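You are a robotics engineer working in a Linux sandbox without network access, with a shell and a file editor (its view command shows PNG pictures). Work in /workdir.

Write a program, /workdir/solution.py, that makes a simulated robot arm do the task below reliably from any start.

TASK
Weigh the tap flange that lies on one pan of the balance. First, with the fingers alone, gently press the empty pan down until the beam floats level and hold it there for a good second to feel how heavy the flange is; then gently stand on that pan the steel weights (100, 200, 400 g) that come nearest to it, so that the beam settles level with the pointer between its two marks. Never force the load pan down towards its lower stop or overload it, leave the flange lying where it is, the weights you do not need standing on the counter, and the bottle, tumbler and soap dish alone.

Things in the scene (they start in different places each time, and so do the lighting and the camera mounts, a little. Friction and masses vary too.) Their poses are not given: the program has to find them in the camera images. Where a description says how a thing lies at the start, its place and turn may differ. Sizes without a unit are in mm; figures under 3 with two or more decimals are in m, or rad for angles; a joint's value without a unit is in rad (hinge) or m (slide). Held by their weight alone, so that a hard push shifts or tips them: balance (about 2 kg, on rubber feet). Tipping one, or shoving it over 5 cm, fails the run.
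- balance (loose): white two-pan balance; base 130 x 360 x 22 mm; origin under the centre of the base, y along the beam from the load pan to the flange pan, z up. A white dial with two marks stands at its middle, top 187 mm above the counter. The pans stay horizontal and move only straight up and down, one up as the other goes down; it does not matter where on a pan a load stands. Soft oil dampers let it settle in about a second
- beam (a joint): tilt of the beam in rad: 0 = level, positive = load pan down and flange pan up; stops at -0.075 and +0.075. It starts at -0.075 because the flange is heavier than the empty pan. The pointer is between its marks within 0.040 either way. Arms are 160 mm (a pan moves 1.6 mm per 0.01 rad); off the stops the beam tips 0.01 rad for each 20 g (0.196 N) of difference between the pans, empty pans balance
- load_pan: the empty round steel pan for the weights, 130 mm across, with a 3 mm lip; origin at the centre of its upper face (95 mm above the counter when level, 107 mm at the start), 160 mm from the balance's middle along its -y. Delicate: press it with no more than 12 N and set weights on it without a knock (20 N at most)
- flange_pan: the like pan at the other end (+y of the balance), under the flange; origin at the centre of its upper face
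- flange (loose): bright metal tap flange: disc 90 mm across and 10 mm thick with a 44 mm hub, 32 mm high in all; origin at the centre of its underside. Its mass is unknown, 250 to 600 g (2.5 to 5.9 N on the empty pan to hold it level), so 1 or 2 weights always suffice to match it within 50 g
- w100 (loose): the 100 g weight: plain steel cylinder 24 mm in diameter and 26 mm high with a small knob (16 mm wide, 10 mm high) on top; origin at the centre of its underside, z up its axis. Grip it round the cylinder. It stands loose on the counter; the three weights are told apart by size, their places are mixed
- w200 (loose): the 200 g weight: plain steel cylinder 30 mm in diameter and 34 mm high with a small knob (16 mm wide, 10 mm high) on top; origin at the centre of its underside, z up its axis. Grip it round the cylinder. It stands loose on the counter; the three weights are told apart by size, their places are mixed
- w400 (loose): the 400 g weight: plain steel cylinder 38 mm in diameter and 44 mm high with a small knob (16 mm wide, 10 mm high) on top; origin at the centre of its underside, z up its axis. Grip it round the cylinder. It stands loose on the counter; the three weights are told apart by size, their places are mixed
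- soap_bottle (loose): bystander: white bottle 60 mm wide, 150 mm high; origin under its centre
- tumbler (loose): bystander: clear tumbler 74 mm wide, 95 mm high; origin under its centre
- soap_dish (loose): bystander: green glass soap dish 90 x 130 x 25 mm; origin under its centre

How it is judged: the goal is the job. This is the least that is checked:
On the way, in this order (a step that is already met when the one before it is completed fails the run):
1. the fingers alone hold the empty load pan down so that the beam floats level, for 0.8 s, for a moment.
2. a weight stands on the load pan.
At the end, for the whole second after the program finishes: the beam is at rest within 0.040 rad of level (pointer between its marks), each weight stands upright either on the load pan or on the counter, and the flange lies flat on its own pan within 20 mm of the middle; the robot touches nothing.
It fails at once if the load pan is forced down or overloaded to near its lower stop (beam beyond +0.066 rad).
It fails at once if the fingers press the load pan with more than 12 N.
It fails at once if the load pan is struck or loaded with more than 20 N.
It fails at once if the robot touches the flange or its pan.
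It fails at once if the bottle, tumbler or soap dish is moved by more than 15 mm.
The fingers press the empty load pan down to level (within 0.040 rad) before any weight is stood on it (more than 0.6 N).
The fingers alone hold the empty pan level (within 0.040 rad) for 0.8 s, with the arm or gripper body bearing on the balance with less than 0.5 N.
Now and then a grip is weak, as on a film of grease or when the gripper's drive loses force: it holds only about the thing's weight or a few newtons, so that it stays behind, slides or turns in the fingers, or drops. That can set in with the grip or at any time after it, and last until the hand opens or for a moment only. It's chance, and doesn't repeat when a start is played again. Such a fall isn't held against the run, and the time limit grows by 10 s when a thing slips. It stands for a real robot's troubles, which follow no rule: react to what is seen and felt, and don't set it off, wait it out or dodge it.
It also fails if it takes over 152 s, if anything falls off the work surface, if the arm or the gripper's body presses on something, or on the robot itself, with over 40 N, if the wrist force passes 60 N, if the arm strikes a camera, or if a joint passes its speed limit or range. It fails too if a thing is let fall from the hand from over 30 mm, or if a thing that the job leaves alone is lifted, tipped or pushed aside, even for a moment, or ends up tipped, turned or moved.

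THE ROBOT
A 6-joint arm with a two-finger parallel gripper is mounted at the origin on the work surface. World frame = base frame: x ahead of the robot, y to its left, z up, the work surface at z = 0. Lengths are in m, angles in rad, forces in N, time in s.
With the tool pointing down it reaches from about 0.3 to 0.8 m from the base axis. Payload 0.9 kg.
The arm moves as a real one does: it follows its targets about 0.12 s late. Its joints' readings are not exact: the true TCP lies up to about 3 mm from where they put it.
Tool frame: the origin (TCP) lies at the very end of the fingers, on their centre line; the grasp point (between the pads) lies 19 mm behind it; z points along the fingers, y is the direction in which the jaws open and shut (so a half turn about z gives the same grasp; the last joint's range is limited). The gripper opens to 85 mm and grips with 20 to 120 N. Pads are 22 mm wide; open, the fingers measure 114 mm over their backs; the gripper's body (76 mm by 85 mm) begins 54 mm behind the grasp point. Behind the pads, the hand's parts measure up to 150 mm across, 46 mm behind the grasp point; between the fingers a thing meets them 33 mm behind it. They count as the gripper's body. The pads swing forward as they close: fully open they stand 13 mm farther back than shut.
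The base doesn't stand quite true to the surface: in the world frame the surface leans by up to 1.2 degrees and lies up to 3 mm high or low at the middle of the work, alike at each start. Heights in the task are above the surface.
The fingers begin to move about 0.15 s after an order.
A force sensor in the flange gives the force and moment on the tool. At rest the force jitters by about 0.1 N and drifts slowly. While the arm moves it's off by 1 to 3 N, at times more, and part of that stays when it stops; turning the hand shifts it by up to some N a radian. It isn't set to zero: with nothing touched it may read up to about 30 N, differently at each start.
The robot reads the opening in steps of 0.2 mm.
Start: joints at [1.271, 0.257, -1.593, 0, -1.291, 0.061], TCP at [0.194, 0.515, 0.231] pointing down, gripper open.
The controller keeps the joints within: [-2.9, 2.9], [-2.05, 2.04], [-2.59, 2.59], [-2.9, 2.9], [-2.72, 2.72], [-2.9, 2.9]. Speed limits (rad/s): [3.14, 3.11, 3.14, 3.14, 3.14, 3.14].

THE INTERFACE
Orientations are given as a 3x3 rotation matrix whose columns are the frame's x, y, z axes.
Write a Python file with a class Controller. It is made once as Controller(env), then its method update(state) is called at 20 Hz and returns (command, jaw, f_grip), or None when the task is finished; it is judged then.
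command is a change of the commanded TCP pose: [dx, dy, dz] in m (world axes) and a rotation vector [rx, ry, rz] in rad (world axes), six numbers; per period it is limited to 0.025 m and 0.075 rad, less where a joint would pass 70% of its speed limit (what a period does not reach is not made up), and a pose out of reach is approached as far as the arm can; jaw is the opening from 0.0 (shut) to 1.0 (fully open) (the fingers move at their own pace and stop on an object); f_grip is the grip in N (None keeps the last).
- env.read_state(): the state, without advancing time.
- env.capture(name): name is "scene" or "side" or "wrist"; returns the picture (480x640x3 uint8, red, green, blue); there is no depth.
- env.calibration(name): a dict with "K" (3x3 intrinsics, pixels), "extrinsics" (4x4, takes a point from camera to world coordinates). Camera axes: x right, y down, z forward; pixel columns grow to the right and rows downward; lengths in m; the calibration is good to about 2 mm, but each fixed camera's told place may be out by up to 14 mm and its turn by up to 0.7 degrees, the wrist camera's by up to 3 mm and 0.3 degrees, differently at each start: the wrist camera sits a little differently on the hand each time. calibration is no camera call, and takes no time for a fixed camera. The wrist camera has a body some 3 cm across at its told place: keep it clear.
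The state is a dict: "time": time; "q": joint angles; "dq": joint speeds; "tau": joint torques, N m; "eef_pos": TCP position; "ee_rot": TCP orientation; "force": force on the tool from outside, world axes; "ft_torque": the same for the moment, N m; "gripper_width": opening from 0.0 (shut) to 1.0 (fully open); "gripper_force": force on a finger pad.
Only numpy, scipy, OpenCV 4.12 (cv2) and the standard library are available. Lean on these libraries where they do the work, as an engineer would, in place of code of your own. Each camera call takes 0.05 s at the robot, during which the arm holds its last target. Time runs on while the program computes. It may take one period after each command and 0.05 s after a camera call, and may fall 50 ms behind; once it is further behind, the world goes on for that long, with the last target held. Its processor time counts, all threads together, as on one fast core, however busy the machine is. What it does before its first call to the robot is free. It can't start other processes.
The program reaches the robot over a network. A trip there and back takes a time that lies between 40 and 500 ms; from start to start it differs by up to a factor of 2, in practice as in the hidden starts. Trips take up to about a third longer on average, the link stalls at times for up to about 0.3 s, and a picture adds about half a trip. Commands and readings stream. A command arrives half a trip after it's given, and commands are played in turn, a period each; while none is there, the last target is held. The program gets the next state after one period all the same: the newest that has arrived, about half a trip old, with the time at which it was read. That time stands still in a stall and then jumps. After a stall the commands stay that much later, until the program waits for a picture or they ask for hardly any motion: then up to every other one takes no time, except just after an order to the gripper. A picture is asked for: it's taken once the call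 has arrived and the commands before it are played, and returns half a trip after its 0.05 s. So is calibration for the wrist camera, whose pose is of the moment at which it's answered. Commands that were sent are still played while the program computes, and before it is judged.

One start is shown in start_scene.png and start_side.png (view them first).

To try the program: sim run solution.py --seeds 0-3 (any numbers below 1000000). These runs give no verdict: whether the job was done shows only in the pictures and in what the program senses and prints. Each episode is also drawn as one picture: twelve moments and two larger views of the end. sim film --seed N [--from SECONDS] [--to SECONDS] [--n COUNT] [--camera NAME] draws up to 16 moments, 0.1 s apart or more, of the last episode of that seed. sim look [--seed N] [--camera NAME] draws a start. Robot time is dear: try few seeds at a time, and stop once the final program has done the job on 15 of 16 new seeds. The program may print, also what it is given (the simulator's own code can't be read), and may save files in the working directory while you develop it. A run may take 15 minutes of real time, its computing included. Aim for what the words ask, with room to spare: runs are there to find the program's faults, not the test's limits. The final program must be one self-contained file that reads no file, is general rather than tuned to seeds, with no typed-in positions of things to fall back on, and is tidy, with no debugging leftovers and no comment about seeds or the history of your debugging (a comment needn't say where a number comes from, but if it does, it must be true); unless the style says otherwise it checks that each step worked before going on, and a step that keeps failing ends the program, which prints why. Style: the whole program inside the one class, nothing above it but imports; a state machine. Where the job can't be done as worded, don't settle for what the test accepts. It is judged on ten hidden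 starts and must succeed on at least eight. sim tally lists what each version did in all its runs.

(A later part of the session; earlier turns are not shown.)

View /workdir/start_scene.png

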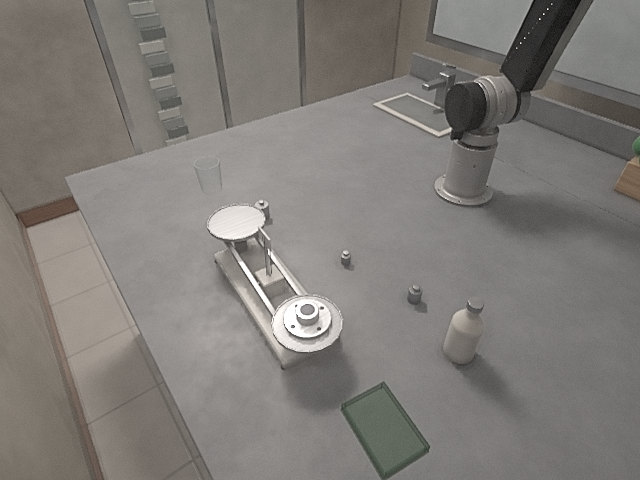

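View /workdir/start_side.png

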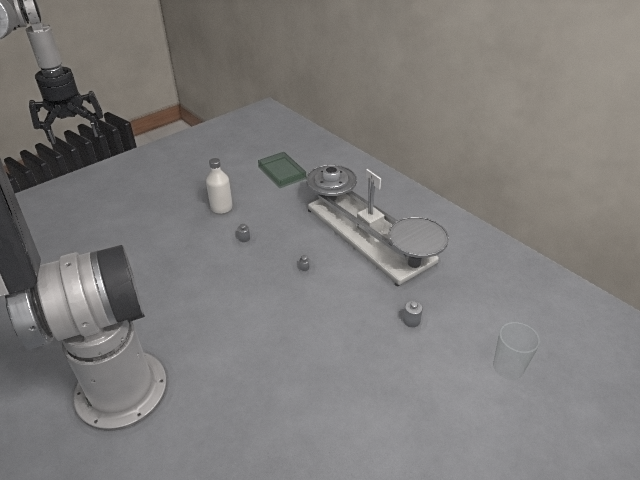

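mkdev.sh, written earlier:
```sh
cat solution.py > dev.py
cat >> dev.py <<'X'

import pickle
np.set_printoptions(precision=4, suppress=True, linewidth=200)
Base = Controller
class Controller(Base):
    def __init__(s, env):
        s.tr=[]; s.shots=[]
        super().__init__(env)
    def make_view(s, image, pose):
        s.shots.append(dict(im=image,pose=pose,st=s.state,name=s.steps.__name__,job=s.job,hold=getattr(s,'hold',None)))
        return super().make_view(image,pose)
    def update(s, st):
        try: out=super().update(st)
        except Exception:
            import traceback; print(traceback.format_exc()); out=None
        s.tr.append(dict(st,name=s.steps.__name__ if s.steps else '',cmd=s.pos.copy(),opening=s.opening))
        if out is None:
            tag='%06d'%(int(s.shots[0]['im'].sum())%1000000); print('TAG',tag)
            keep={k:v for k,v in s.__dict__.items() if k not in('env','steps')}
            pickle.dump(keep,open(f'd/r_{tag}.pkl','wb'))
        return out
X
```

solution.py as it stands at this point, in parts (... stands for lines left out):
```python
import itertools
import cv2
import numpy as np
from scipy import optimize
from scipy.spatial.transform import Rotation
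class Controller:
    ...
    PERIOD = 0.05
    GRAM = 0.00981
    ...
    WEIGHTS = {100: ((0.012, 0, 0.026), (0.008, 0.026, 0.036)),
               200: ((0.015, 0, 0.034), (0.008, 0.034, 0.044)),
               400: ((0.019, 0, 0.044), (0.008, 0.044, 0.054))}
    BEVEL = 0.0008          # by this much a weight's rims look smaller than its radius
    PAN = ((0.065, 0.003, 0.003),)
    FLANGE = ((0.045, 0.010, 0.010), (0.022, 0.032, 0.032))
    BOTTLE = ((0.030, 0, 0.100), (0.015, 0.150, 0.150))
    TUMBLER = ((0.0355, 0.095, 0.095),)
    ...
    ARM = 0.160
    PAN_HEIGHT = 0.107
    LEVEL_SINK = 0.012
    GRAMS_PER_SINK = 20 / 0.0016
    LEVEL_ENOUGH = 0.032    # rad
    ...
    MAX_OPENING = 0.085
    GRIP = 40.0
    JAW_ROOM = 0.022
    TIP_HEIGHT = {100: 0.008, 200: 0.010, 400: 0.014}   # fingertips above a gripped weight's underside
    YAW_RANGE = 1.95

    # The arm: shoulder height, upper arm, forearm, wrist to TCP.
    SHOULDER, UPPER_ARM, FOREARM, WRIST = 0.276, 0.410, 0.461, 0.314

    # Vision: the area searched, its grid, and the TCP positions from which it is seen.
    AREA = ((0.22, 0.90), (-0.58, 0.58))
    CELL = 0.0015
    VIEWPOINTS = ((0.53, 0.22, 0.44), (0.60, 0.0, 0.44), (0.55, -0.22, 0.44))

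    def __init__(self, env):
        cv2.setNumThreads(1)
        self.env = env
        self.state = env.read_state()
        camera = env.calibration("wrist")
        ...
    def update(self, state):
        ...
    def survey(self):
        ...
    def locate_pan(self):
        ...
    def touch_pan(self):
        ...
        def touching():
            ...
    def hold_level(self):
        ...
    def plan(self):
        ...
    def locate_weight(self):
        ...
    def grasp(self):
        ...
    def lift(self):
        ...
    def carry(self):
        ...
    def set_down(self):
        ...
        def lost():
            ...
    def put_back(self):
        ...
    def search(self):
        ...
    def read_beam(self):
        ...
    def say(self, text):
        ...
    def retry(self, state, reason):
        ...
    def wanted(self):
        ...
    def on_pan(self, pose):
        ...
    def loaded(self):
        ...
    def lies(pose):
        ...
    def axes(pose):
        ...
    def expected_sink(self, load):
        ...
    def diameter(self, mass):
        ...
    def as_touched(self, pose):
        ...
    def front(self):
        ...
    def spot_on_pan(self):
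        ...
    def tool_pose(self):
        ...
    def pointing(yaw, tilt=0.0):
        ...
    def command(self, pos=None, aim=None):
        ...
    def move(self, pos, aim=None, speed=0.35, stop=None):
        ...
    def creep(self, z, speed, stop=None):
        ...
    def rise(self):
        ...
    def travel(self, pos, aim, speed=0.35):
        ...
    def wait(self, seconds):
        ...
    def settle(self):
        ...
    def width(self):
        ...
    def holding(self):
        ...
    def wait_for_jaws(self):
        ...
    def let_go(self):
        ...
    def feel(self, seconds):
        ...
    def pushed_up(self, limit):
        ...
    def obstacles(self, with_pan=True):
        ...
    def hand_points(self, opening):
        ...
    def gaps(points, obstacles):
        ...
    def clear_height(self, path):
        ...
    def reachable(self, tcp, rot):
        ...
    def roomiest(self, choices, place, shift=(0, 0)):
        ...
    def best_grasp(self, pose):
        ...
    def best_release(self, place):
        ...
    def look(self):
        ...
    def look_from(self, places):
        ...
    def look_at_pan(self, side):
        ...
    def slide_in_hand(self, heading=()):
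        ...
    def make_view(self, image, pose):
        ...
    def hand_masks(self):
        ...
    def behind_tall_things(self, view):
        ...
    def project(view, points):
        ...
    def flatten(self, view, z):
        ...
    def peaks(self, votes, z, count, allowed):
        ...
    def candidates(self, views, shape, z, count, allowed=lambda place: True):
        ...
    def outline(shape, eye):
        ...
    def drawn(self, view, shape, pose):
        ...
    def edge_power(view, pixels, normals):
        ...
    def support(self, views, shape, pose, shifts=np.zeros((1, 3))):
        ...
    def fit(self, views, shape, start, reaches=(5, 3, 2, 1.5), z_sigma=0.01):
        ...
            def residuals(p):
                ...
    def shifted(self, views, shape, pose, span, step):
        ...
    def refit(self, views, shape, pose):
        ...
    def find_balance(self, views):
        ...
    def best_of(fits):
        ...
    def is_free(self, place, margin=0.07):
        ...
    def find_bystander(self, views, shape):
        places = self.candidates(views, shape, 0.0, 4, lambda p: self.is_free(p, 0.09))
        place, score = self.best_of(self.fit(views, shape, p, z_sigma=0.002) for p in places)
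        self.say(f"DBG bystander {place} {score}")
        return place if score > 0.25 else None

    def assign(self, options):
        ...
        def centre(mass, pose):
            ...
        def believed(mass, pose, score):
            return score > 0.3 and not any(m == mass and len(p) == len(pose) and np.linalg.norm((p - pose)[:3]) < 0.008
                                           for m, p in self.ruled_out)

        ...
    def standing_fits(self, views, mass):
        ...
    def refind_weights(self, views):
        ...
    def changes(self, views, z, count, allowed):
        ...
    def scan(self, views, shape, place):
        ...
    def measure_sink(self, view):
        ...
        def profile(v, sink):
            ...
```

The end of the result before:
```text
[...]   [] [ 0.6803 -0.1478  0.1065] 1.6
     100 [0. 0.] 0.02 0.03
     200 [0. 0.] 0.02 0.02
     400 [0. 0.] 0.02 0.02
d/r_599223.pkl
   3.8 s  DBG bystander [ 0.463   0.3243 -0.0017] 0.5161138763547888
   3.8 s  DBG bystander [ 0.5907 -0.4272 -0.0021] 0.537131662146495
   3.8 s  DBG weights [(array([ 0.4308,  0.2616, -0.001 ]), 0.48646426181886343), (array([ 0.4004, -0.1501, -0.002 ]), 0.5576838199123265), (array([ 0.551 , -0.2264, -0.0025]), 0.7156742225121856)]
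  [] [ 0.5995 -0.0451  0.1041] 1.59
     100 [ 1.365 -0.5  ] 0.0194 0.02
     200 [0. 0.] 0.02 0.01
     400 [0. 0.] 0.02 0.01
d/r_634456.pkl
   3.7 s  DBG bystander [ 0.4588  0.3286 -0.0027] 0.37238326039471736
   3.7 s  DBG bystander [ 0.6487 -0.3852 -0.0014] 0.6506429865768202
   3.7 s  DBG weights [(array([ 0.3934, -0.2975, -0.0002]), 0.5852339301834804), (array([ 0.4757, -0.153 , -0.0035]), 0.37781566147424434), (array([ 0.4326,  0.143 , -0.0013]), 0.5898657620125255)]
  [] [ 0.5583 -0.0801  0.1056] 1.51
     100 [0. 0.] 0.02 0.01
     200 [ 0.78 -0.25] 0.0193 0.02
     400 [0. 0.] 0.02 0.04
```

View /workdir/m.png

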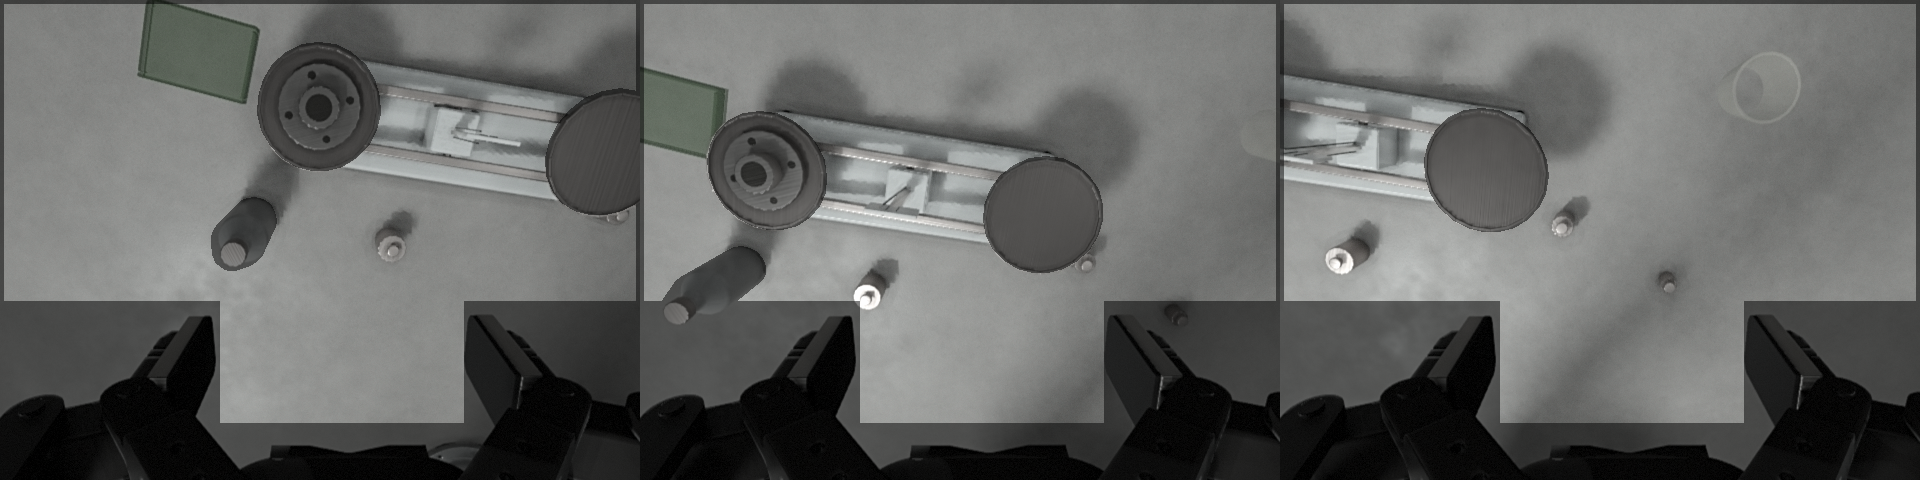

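```bash
cd /workdir; sed -i 's/(0.55, -0.22, 0.44))/(0.53, -0.22, 0.44))/; s/return place if score > 0.25 else None/return place if score > 0.18 else None/; s/return score > 0.3 and not any/return score > 0.25 and not any/' solution.py; sh mkdev.sh; (sim run dev.py --seeds 10-11; sim run dev.py --seeds 14-19) | grep -v -e drawn -e bystander -e printed| sed 's/np.float64//g; s/array//g; s/\([0-9]\.[0-9]\{4\}\)[0-9]*/\1/g'
```

```text
seed 10: ran (103.95 s, 2.53 s of it while the program computed)
  peaks (forces smoothed over 0.04 s; joint_speed as a share of its limit): {'wrist_N': 15.09, 'joint_speed': 0.53}
       9.0 s  DBG weights [(([ 0.3931, -0.2976, -0.    ]), 0.6607), (([ 0.4756, -0.153 , -0.0035]), 0.3752), (([ 0.4325,  0.1429, -0.0015]), 0.5826)]
      28.7 s  the flange feels like 335 g (pads 3.22 N, wrist 4.04 N)
      34.7 s  DBG 100 [ 0.3931 -0.2976 -0.    ] {100: (([ 0.3922, -0.301 , -0.0049]), 0.5299), 200: (([ 0.3942, -0.2995, -0.0052]), 0.2828), 400: (([ 0.3976, -0.3072,  0.0033]), 0.1312)}
      34.7 s  DBG grasp [ 0.3922 -0.301   0.0078] ((2.2204e-16), (0.0)) 0.02
      40.9 s  DBG inhand [0.6465 0.9617 0.7079] 0.3971 [0.4, 0.33, 0.23, 0.12, 0.03, -0.01, 0.04]
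      40.9 s  DBG release [ 0.5897 -0.0849  0.1181] ((0.0), (0.0)) 0.02
      45.0 s  trying again: the 100 g weight slipped in the fingers
      53.9 s  DBG weights [(([ 0.3921, -0.2966, -0.0002]), 0.6901), (([ 0.4777, -0.1535, -0.0031]), 0.3900), (([ 0.4325,  0.1428, -0.0014]), 0.5842)]
      61.5 s  DBG 100 [ 0.3921 -0.2966 -0.0002] {100: (([ 0.3912, -0.2994, -0.0054]), 0.5470), 200: (([ 0.3929, -0.3007, -0.0061]), 0.3722), 400: (([ 0.3966, -0.3048,  0.005 ]), 0.1412)}
      61.5 s  DBG grasp [ 0.3912 -0.2994  0.0073] ((2.2204e-16), (0.0)) 0.02
      67.9 s  DBG inhand [0.9165 0.7505 1.4497] 0.4472 [0.45, 0.36, 0.12, 0.15, 0.06, 0.04, 0.12]
      67.9 s  DBG release [ 0.5896 -0.0851  0.1181] ((0.0), (0.0)) 0.02
      73.7 s  DBG inhand [1.43   0.6397 2.4477] 0.5452 [0.55, 0.5, 0.36, 0.18, 0.13, 0.09, 0.09]
      73.7 s  DBG contact [ 0.5896 -0.0851  0.1181] False
      77.8 s  the 100 g weight is set on the pan
      83.4 s  DBG 200 [ 0.4777 -0.1535 -0.0031] {100: (([ 0.4778, -0.1562,  0.0013]), 0.4980), 200: (([ 0.4785, -0.1568, -0.0031]), 0.5823), 400: (([ 0.4824, -0.1572, -0.0026]), 0.2850)}
      83.4 s  DBG grasp [ 0.4802 -0.155   0.014 ] ((0.78), (-0.25)) 0.0187
      89.8 s  DBG inhand [ 0.1218  1.153  -0.0993] 0.6113 [0.61, 0.6, 0.55, 0.47, 0.34, 0.43, 0.34]
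      89.8 s  DBG release [ 0.5328 -0.0767  0.1224] ((0.0), (-0.25)) 0.02
      94.2 s  DBG inhand [1.1136 0.7381 0.3213] 0.5613 [0.56, 0.53, 0.47, 0.42, 0.32, 0.27, 0.28]
      94.2 s  DBG contact [ 0.5328 -0.0767  0.1224] True
      99.0 s  the 200 g weight is set on the pan
     102.3 s  DBG onpan 200 [ 0.53   -0.0764  0.0946] [ 0.529  -0.0758  0.0962] 0.5426 match 0.8033
     102.3 s  DBG onpan 100 [ 0.5893 -0.085   0.0946] [ 0.5892 -0.0853  0.0935] 0.6342 match 0.8033
     102.3 s  done: 300 g on the pan, beam at -0.012 rad
    TAG 634456
seed 11: ran (92.14 s, 1.85 s of it while the program computed)
  peaks (forces smoothed over 0.04 s; joint_speed as a share of its limit): {'wrist_N': 15.96, 'joint_speed': 0.41}
       9.3 s  DBG weights [(([ 0.4308,  0.2616, -0.001 ]), 0.4864), (([ 0.4004, -0.15  , -0.0017]), 0.5687), (([ 0.5515, -0.2262, -0.0015]), 0.7133)]
      29.2 s  the flange feels like 319 g (pads 3.07 N, wrist 3.35 N)
      35.3 s  DBG 100 [ 0.4308  0.2616 -0.001 ] {100: (([ 0.4342,  0.2614, -0.0013]), 0.5559), 200: (([ 0.4362,  0.2618, -0.0022]), 0.3391), 400: (([0.4405, 0.2614, 0.0016]), 0.1435)}
      35.3 s  DBG grasp [0.436  0.2659 0.0177] ((1.1700), (-0.5)) 0.02
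      41.3 s  trying again: no firm grip on the 100 g weight
      47.2 s  DBG 100 [ 0.4308  0.2616 -0.001 ] {100: (([0.4376, 0.2607, 0.0001]), 0.5116), 200: (([ 0.4392,  0.2619, -0.0009]), 0.3402), 400: (([0.4432, 0.2604, 0.0019]), 0.1235)}
      47.2 s  DBG grasp [0.4394 0.2651 0.0191] ((1.1700), (-0.5)) 0.02
      54.3 s  DBG inhand [ 2.0386  1.005  -1.5401] 0.6844 [0.67, 0.68, 0.58, 0.45, 0.41, 0.44, 0.46]
      54.3 s  DBG release [ 0.6352 -0.0488  0.1237] ((0.0), (-0.5)) 0.02
      60.5 s  DBG inhand [ 1.8164 -1.5674  0.1252] 0.5753 [0.58, 0.52, 0.47, 0.41, 0.36, 0.42, 0.39]
      60.5 s  DBG contact [ 0.6352 -0.0488  0.1237] False
      65.3 s  the 100 g weight is set on the pan
      71.4 s  DBG 200 [ 0.4004 -0.15   -0.0017] {100: (([ 0.4024, -0.1496, -0.0015]), 0.4608), 200: (([ 0.4031, -0.1508, -0.0043]), 0.5929), 400: (([ 0.4058, -0.149 , -0.0005]), 0.2509)}
      71.4 s  DBG grasp [ 0.4031 -0.1508  0.0115] ((2.2204e-16), (0.0)) 0.02
      77.8 s  DBG inhand [ 0.0427 -1.7079  0.0062] 0.5753 [0.58, 0.57, 0.48, 0.24, 0.16, 0.18, 0.16]
      77.8 s  DBG release [ 0.5718 -0.0367  0.1207] ((0.0), (0.0)) 0.02
      82.5 s  DBG inhand [ 0.6153 -1.5459  0.7023] 0.5135 [0.51, 0.49, 0.44, 0.06, 0.17, 0.17, 0.19]
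      82.5 s  DBG contact [ 0.5718 -0.0367  0.1207] True
      87.2 s  the 200 g weight is set on the pan
      90.5 s  DBG onpan 200 [ 0.5714 -0.037   0.0948] [ 0.5721 -0.04    0.0987] 0.5547 match 0.7975
      90.5 s  DBG onpan 100 [ 0.6302 -0.049   0.0948] [ 0.6297 -0.054   0.0942] 0.5048 match 0.7975
      90.5 s  done: 300 g on the pan, beam at -0.016 rad
    TAG 599223
2 run
seed 14: ran (68.28 s, 1.94 s of it while the program computed)
  peaks (forces smoothed over 0.04 s; joint_speed as a share of its limit): {'wrist_N': 13.46, 'joint_speed': 0.33}
       7.6 s  DBG weights [(([0.4871, 0.1164, 0.0014]), 0.5441), (([0.4956, 0.0131, 0.0005]), 0.5374), (([ 0.5267, -0.1346, -0.001 ]), 0.4994)]
      26.4 s  the flange feels like 510 g (pads 4.94 N, wrist 5.81 N)
      31.3 s  DBG 100 [0.4871 0.1164 0.0014] {100: (([ 0.4843,  0.117 , -0.0007]), 0.6239), 200: (([ 0.4857,  0.1178, -0.0036]), 0.3581), 400: (([0.4848, 0.1108, 0.0025]), 0.1650)}
      31.3 s  DBG grasp [0.4843 0.117  0.0108] ((-0.585), (0.0)) 0.02
      36.9 s  DBG inhand [-1.2079 -0.8576  0.7425] 0.5266 [0.53, 0.51, 0.1, 0.09, 0.07, 0.03, 0.05]
      36.9 s  DBG release [ 0.6848 -0.0497  0.1191] ((0.0), (0.0)) 0.02
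      42.0 s  DBG inhand [-0.3567 -1.2123  1.3546] 0.5801 [0.58, 0.53, 0.25, 0.21, 0.2, 0.18, 0.2]
      42.0 s  DBG contact [ 0.6848 -0.0497  0.1191] False
      45.7 s  the 100 g weight is set on the pan
      50.5 s  DBG 400 [ 0.5267 -0.1346 -0.001 ] {100: (([ 0.525 , -0.1325,  0.0021]), 0.3012), 200: (([ 0.5213, -0.1322, -0.0016]), 0.4241), 400: (([ 0.5272, -0.1355, -0.0027]), 0.7109)}
      50.5 s  DBG grasp [ 0.5272 -0.1355  0.0148] ((2.2204e-16), (0.0)) 0.02
      56.1 s  DBG inhand [ 1.4552 -1.472   3.5763] 0.5420 [0.54, 0.38, 0.34, 0.15, 0.08, 0.06, 0.09]
      56.1 s  DBG release [ 0.6256 -0.0584  0.1251] ((0.0), (0.0)) 0.02
      59.8 s  DBG inhand [ 1.2363 -1.6472  3.3197] 0.6683 [0.67, 0.61, 0.41, 0.2, 0.14, 0.13, 0.19]
      59.8 s  DBG contact [ 0.6256 -0.0584  0.1251] True
      63.9 s  the 400 g weight is set on the pan
      66.7 s  DBG onpan 400 [ 0.6252 -0.0584  0.0956] [ 0.6247 -0.0611  0.095 ] 0.6339 match 0.8255
      66.7 s  DBG onpan 100 [ 0.6846 -0.0502  0.0956] [ 0.6843 -0.0531  0.0961] 0.5351 match 0.8255
      66.7 s  done: 500 g on the pan, beam at -0.005 rad
    TAG 156333
seed 15: ran (88.89 s, 1.97 s of it while the program computed)
  peaks (forces smoothed over 0.04 s; joint_speed as a share of its limit): {'wrist_N': 14.36, 'joint_speed': 0.29}
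       9.2 s  DBG weights [(([ 0.4231, -0.1192, -0.0011]), 0.5038), (([0.4382, 0.0596, 0.0003]), 0.6038), (([ 0.4746, -0.0819, -0.0001]), 0.5897)]
      30.3 s  the flange feels like 340 g (pads 3.27 N, wrist 4.15 N)
      35.9 s  DBG 100 [ 0.4231 -0.1192 -0.0011] {100: (([ 0.426 , -0.1214, -0.0008]), 0.7114), 200: (([ 0.4268, -0.1209, -0.0056]), 0.3201), 400: (([ 0.4319, -0.1172, -0.002 ]), 0.0925)}
      35.9 s  DBG grasp [ 0.426  -0.1214  0.0085] ((0.1950), (0.0)) 0.0177
      42.4 s  DBG inhand [0.7306 1.7027 1.3755] 0.4927 [0.49, 0.47, 0.22, 0.11, 0.05, -0.01, 0.08]
      42.4 s  DBG release [ 0.5898 -0.0183  0.1185] ((0.0), (0.0)) 0.02
      47.5 s  DBG inhand [1.048  1.585  1.5975] 0.5198 [0.52, 0.49, 0.41, 0.2, 0.0, 0.16, 0.14]
      47.5 s  DBG contact [ 0.5898 -0.0183  0.1185] False
      51.9 s  the 100 g weight is set on the pan
      57.5 s  DBG 200 [0.4382 0.0596 0.0003] {100: (([0.4388, 0.0589, 0.0036]), 0.4738), 200: (([0.4393, 0.0579, 0.0005]), 0.7784), 400: (([ 0.4355,  0.0572, -0.0033]), 0.2654)}
      57.5 s  DBG grasp [0.4393 0.0579 0.0118] ((-0.1949), (0.0)) 0.02
      62.9 s  trying again: no firm grip on the 200 g weight
      68.7 s  DBG 200 [0.4382 0.0596 0.0003] {100: (([0.4392, 0.0608, 0.0019]), 0.4300), 200: (([ 0.4395,  0.0594, -0.0005]), 0.7465), 400: (([0.4416, 0.0557, 0.0001]), 0.2544)}
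      68.7 s  DBG grasp [0.4395 0.0594 0.0108] ((-0.1949), (0.0)) 0.02
      75.2 s  DBG inhand [1.2932 1.4179 2.4673] 0.6116 [0.61, 0.57, 0.38, 0.15, 0.07, 0.13, 0.09]
      75.2 s  DBG release [ 0.5308 -0.0067  0.1205] ((0.0), (0.0)) 0.02
      79.2 s  DBG inhand [0.5324 1.7127 2.1047] 0.6883 [0.69, 0.64, 0.33, 0.24, 0.03, 0.08, 0.19]
      79.2 s  DBG contact [ 0.5308 -0.0067  0.1205] True
      83.9 s  the 200 g weight is set on the pan
      87.2 s  DBG onpan 200 [ 0.5305 -0.007   0.1002] [ 0.5299 -0.0061  0.0997] 0.5525 match 0.8612
      87.2 s  DBG onpan 100 [ 0.5894 -0.0185  0.1002] [ 0.5888 -0.0181  0.1007] 0.5630 match 0.8612
      87.2 s  done: 300 g on the pan, beam at -0.024 rad
    TAG 782088
seed 16: ran (104.27 s, 2.02 s of it while the program computed)
  peaks (forces smoothed over 0.04 s; joint_speed as a share of its limit): {'wrist_N': 17.03, 'joint_speed': 0.33}
       9.3 s  DBG weights [(([0.4668, 0.0455, 0.0017]), 0.4528), (([ 0.4096, -0.3463, -0.0016]), 0.5991), (([ 0.5035, -0.0282,  0.0016]), 0.5620)]
      29.7 s  the flange feels like 549 g (pads 5.31 N, wrist 6.20 N)
      35.5 s  DBG 100 [0.4668 0.0455 0.0017] {100: (([ 0.4666,  0.0471, -0.0002]), 0.5488), 200: (([ 0.4677,  0.0477, -0.0026]), 0.3244), 400: (([0.4737, 0.0471, 0.0037]), 0.1401)}
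      35.5 s  DBG grasp [0.4666 0.0471 0.0113] ((-0.3899), (0.0)) 0.02
      42.1 s  DBG inhand [-0.3061 -0.1528  1.6216] 0.3742 [0.36, 0.37, 0.25, -0.04, -0.02, 0.0, 0.12]
      42.1 s  DBG release [ 0.6698 -0.1473  0.1183] ((0.0), (0.0)) 0.02
      47.5 s  DBG inhand [ 0.7398 -0.0247  3.2476] 0.5059 [0.51, 0.45, 0.23, 0.03, 0.03, 0.05, 0.07]
      47.5 s  DBG contact [ 0.6698 -0.1473  0.1183] False
      51.5 s  the 100 g weight is set on the pan
      57.2 s  DBG 400 [ 0.5035 -0.0282  0.0016] {100: (([ 0.5033, -0.0224, -0.0014]), 0.3168), 200: (([ 0.5043, -0.0253,  0.    ]), 0.3140), 400: (([ 0.5046, -0.0279,  0.0001]), 0.5979)}
      57.2 s  DBG grasp [ 0.5046 -0.0279  0.0176] ((2.2204e-16), (0.0)) 0.02
      63.6 s  DBG inhand [  0.6415  -0.3388 -12.2505] 0.5513 [0.14, 0.25, 0.54, 0.55, 0.52, 0.46, 0.24]
      64.7 s  trying again: the 400 g weight slipped as it was lifted
      70.4 s  DBG 400 [ 0.5035 -0.0282  0.0016] {100: (([ 0.5019, -0.024 , -0.    ]), 0.3304), 200: (([ 0.5006, -0.0309,  0.0012]), 0.3206), 400: (([ 0.5043, -0.0293,  0.0011]), 0.5847)}
      70.4 s  DBG grasp [ 0.5043 -0.0293  0.0186] ((2.2204e-16), (0.0)) 0.02
      76.9 s  DBG inhand [  1.0634  -0.208  -12.6344] 0.5914 [0.13, 0.32, 0.56, 0.59, 0.55, 0.51, 0.3]
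      77.8 s  trying again: the 400 g weight slipped as it was lifted
      83.6 s  DBG 400 [ 0.5035 -0.0282  0.0016] {100: (([ 0.5011, -0.0258,  0.0005]), 0.3241), 200: (([ 0.5   , -0.0326,  0.0015]), 0.3120), 400: (([ 0.504 , -0.0308,  0.0012]), 0.5559)}
      83.6 s  DBG grasp [ 0.504  -0.0308  0.0187] ((2.2204e-16), (0.0)) 0.02
      90.1 s  DBG inhand [ 0.7102 -0.3663  0.6469] 0.5921 [0.59, 0.56, 0.4, 0.22, 0.15, 0.16, 0.13]
      90.1 s  DBG release [ 0.6102 -0.1436  0.1244] ((0.0), (0.0)) 0.02
      94.4 s  DBG inhand [ 0.8779 -0.2515  0.7727] 0.6465 [0.65, 0.61, 0.49, 0.3, 0.11, 0.16, 0.01]
      94.4 s  DBG contact [ 0.6102 -0.1436  0.1244] True
      99.3 s  the 400 g weight is set on the pan
     102.6 s  DBG onpan 400 [ 0.6097 -0.1438  0.0979] [ 0.6088 -0.1461  0.0984] 0.5422 match 0.8824
     102.6 s  DBG onpan 100 [ 0.6696 -0.1477  0.0979] [ 0.6692 -0.15    0.0998] 0.4569 match 0.8824
     102.6 s  done: 500 g on the pan, beam at -0.024 rad
    TAG 018297
seed 17: ran (81.09 s, 1.86 s of it while the program computed)
  peaks (forces smoothed over 0.04 s; joint_speed as a share of its limit): {'wrist_N': 17.76, 'joint_speed': 0.24}
       9.2 s  DBG weights [(([ 0.3246, -0.2907, -0.0006]), 0.5996), (([0.4049, 0.1537, 0.0006]), 0.5522), (([ 0.4791, -0.0408,  0.0005]), 0.5559)]
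      29.6 s  the flange feels like 346 g (pads 3.33 N, wrist 4.08 N)
      35.9 s  DBG 100 [ 0.3246 -0.2907 -0.0006] {100: (([ 0.3247, -0.2936, -0.0039]), 0.5732), 200: (([ 0.3278, -0.2953, -0.0035]), 0.3188), 400: (([ 0.3283, -0.3005,  0.002 ]), 0.1656)}
      35.9 s  DBG grasp [ 0.3247 -0.2936  0.0076] ((2.2204e-16), (0.0)) 0.02
      42.4 s  DBG inhand [ 1.2808 -0.4628  3.1046] 0.5762 [0.58, 0.53, 0.46, 0.13, 0.08, -0.01, 0.06]
      42.4 s  DBG release [ 0.637  -0.1464  0.118 ] ((0.0), (0.0)) 0.02
      48.1 s  DBG inhand [ 1.111  -0.3482  3.0172] 0.4706 [0.47, 0.42, 0.29, 0.17, 0.1, 0.1, 0.07]
      48.1 s  DBG contact [ 0.637  -0.1464  0.118 ] False
      52.3 s  the 100 g weight is set on the pan
      59.0 s  DBG 200 [0.4049 0.1537 0.0006] {100: (([0.3995, 0.1529, 0.003 ]), 0.4711), 200: (([ 0.4012,  0.153 , -0.0005]), 0.5790), 400: (([0.4034, 0.155 , 0.0021]), 0.3250)}
      59.0 s  DBG grasp [0.4012 0.153  0.013 ] ((2.2204e-16), (0.0)) 0.02
      65.5 s  DBG inhand [ 1.2188 -0.1213  3.3785] 0.5531 [0.55, 0.49, 0.29, 0.09, 0.06, 0.11, 0.09]
      65.5 s  DBG release [ 0.5774 -0.1425  0.1201] ((0.0), (0.0)) 0.02
      71.4 s  DBG inhand [ 1.0864 -0.0668  3.2102] 0.5107 [0.51, 0.47, 0.28, 0.09, 0.14, 0.04, 0.06]
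      71.4 s  DBG contact [ 0.5774 -0.1425  0.1201] True
      76.1 s  the 200 g weight is set on the pan
      79.4 s  DBG onpan 200 [ 0.577  -0.1429  0.0976] [ 0.5758 -0.1439  0.1001] 0.7332 match 0.8957
      79.4 s  DBG onpan 100 [ 0.6369 -0.1465  0.0976] [ 0.6371 -0.1487  0.0994] 0.4736 match 0.8957
      79.4 s  done: 300 g on the pan, beam at -0.024 rad
    TAG 667620
seed 18: ran (71.98 s, 1.88 s of it while the program computed)
  peaks (forces smoothed over 0.04 s; joint_speed as a share of its limit): {'wrist_N': 14.26, 'joint_speed': 0.34}
       8.1 s  DBG weights [(([ 0.4143, -0.1487, -0.0003]), 0.4963), (([0.5026, 0.1652, 0.0018]), 0.5090), (([0.5261, 0.0234, 0.0009]), 0.5620)]
      27.5 s  the flange feels like 293 g (pads 2.80 N, wrist 3.50 N)
      32.5 s  DBG 100 [ 0.4143 -0.1487 -0.0003] {100: (([ 0.4165, -0.151 , -0.0008]), 0.5594), 200: (([ 0.4175, -0.1528, -0.0041]), 0.3182), 400: (([ 0.4207, -0.1564,  0.0019]), 0.1680)}
      32.5 s  DBG grasp [ 0.4165 -0.151   0.0091] ((2.2204e-16), (0.0)) 0.02
      38.4 s  DBG inhand [-0.6421 -1.2232 -0.0499] 0.5828 [0.58, 0.58, 0.34, 0.15, -0.02, -0.02, 0.09]
      38.4 s  DBG release [ 0.6489 -0.1221  0.1182] ((0.0), (0.0)) 0.02
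      42.8 s  DBG inhand [-1.1956 -1.2921 -1.6398] 0.4975 [0.48, 0.5, 0.33, 0.08, 0.03, 0.14, 0.05]
      42.8 s  DBG contact [ 0.6489 -0.1221  0.1182] False
      46.2 s  the 100 g weight is set on the pan
      52.2 s  DBG 200 [0.5026 0.1652 0.0018] {100: (([0.5007, 0.1675, 0.0024]), 0.5068), 200: (([0.5001, 0.1664, 0.0028]), 0.6461), 400: (([0.5002, 0.1626, 0.0033]), 0.3462)}
      52.2 s  DBG grasp [0.5001 0.1664 0.0148] ((-0.585), (0.0)) 0.02
      58.0 s  DBG inhand [-0.7183 -0.6986  0.1484] 0.5791 [0.58, 0.54, 0.26, 0.1, 0.1, 0.08, 0.14]
      58.0 s  DBG release [ 0.5897 -0.1113  0.1203] ((0.0), (0.0)) 0.02
      63.2 s  DBG inhand [-0.2692 -0.8767  0.0934] 0.5240 [0.52, 0.47, 0.48, 0.03, 0.14, 0.14, 0.13]
      63.2 s  DBG contact [ 0.5897 -0.1113  0.1203] True
      67.5 s  the 200 g weight is set on the pan
      70.4 s  DBG onpan 200 [ 0.5895 -0.112   0.0947] [ 0.5875 -0.1136  0.0938] 0.4397 match 0.8901
      70.4 s  DBG onpan 100 [ 0.6486 -0.1223  0.0947] [ 0.6478 -0.1246  0.099 ] 0.6416 match 0.8901
      70.4 s  done: 300 g on the pan, beam at +0.005 rad
    TAG 296286
seed 19: ran (53.88 s, 1.71 s of it while the program computed)
  peaks (forces smoothed over 0.04 s; joint_speed as a share of its limit): {'wrist_N': 15.41, 'joint_speed': 0.24}
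       8.9 s  DBG weights [(([ 0.5131, -0.2273, -0.0013]), 0.5761), (([ 0.4714,  0.1067, -0.0003]), 0.5675), (([ 0.4335, -0.1619, -0.0021]), 0.5767)]
      28.3 s  the flange feels like 405 g (pads 3.91 N, wrist 4.22 N)
      33.6 s  DBG 400 [ 0.4335 -0.1619 -0.0021] {100: (([ 0.4334, -0.1586, -0.0019]), 0.2988), 200: (([ 0.433 , -0.1662, -0.0014]), 0.3259), 400: (([ 0.436 , -0.1637, -0.0021]), 0.6478)}
      33.6 s  DBG grasp [ 0.436  -0.1637  0.0176] ((2.2204e-16), (0.0)) 0.02
      39.9 s  DBG inhand [0.0157 0.7416 0.7558] 0.5653 [0.57, 0.54, 0.35, 0.17, 0.2, 0.16, 0.11]
      39.9 s  DBG release [ 0.6212 -0.0914  0.1243] ((0.0), (0.0)) 0.02
      44.5 s  DBG inhand [0.1759 0.7809 1.0194] 0.6316 [0.63, 0.59, 0.31, 0.15, 0.12, 0.14, 0.07]
      44.5 s  DBG contact [ 0.6212 -0.0914  0.1243] True
      49.0 s  the 400 g weight is set on the pan
      52.3 s  DBG onpan 400 [ 0.6208 -0.0917  0.0921] [ 0.6194 -0.093   0.0925] 0.6003 match 0.9408
      52.3 s  done: 400 g on the pan, beam at -0.001 rad
    TAG 256689
6 run
```

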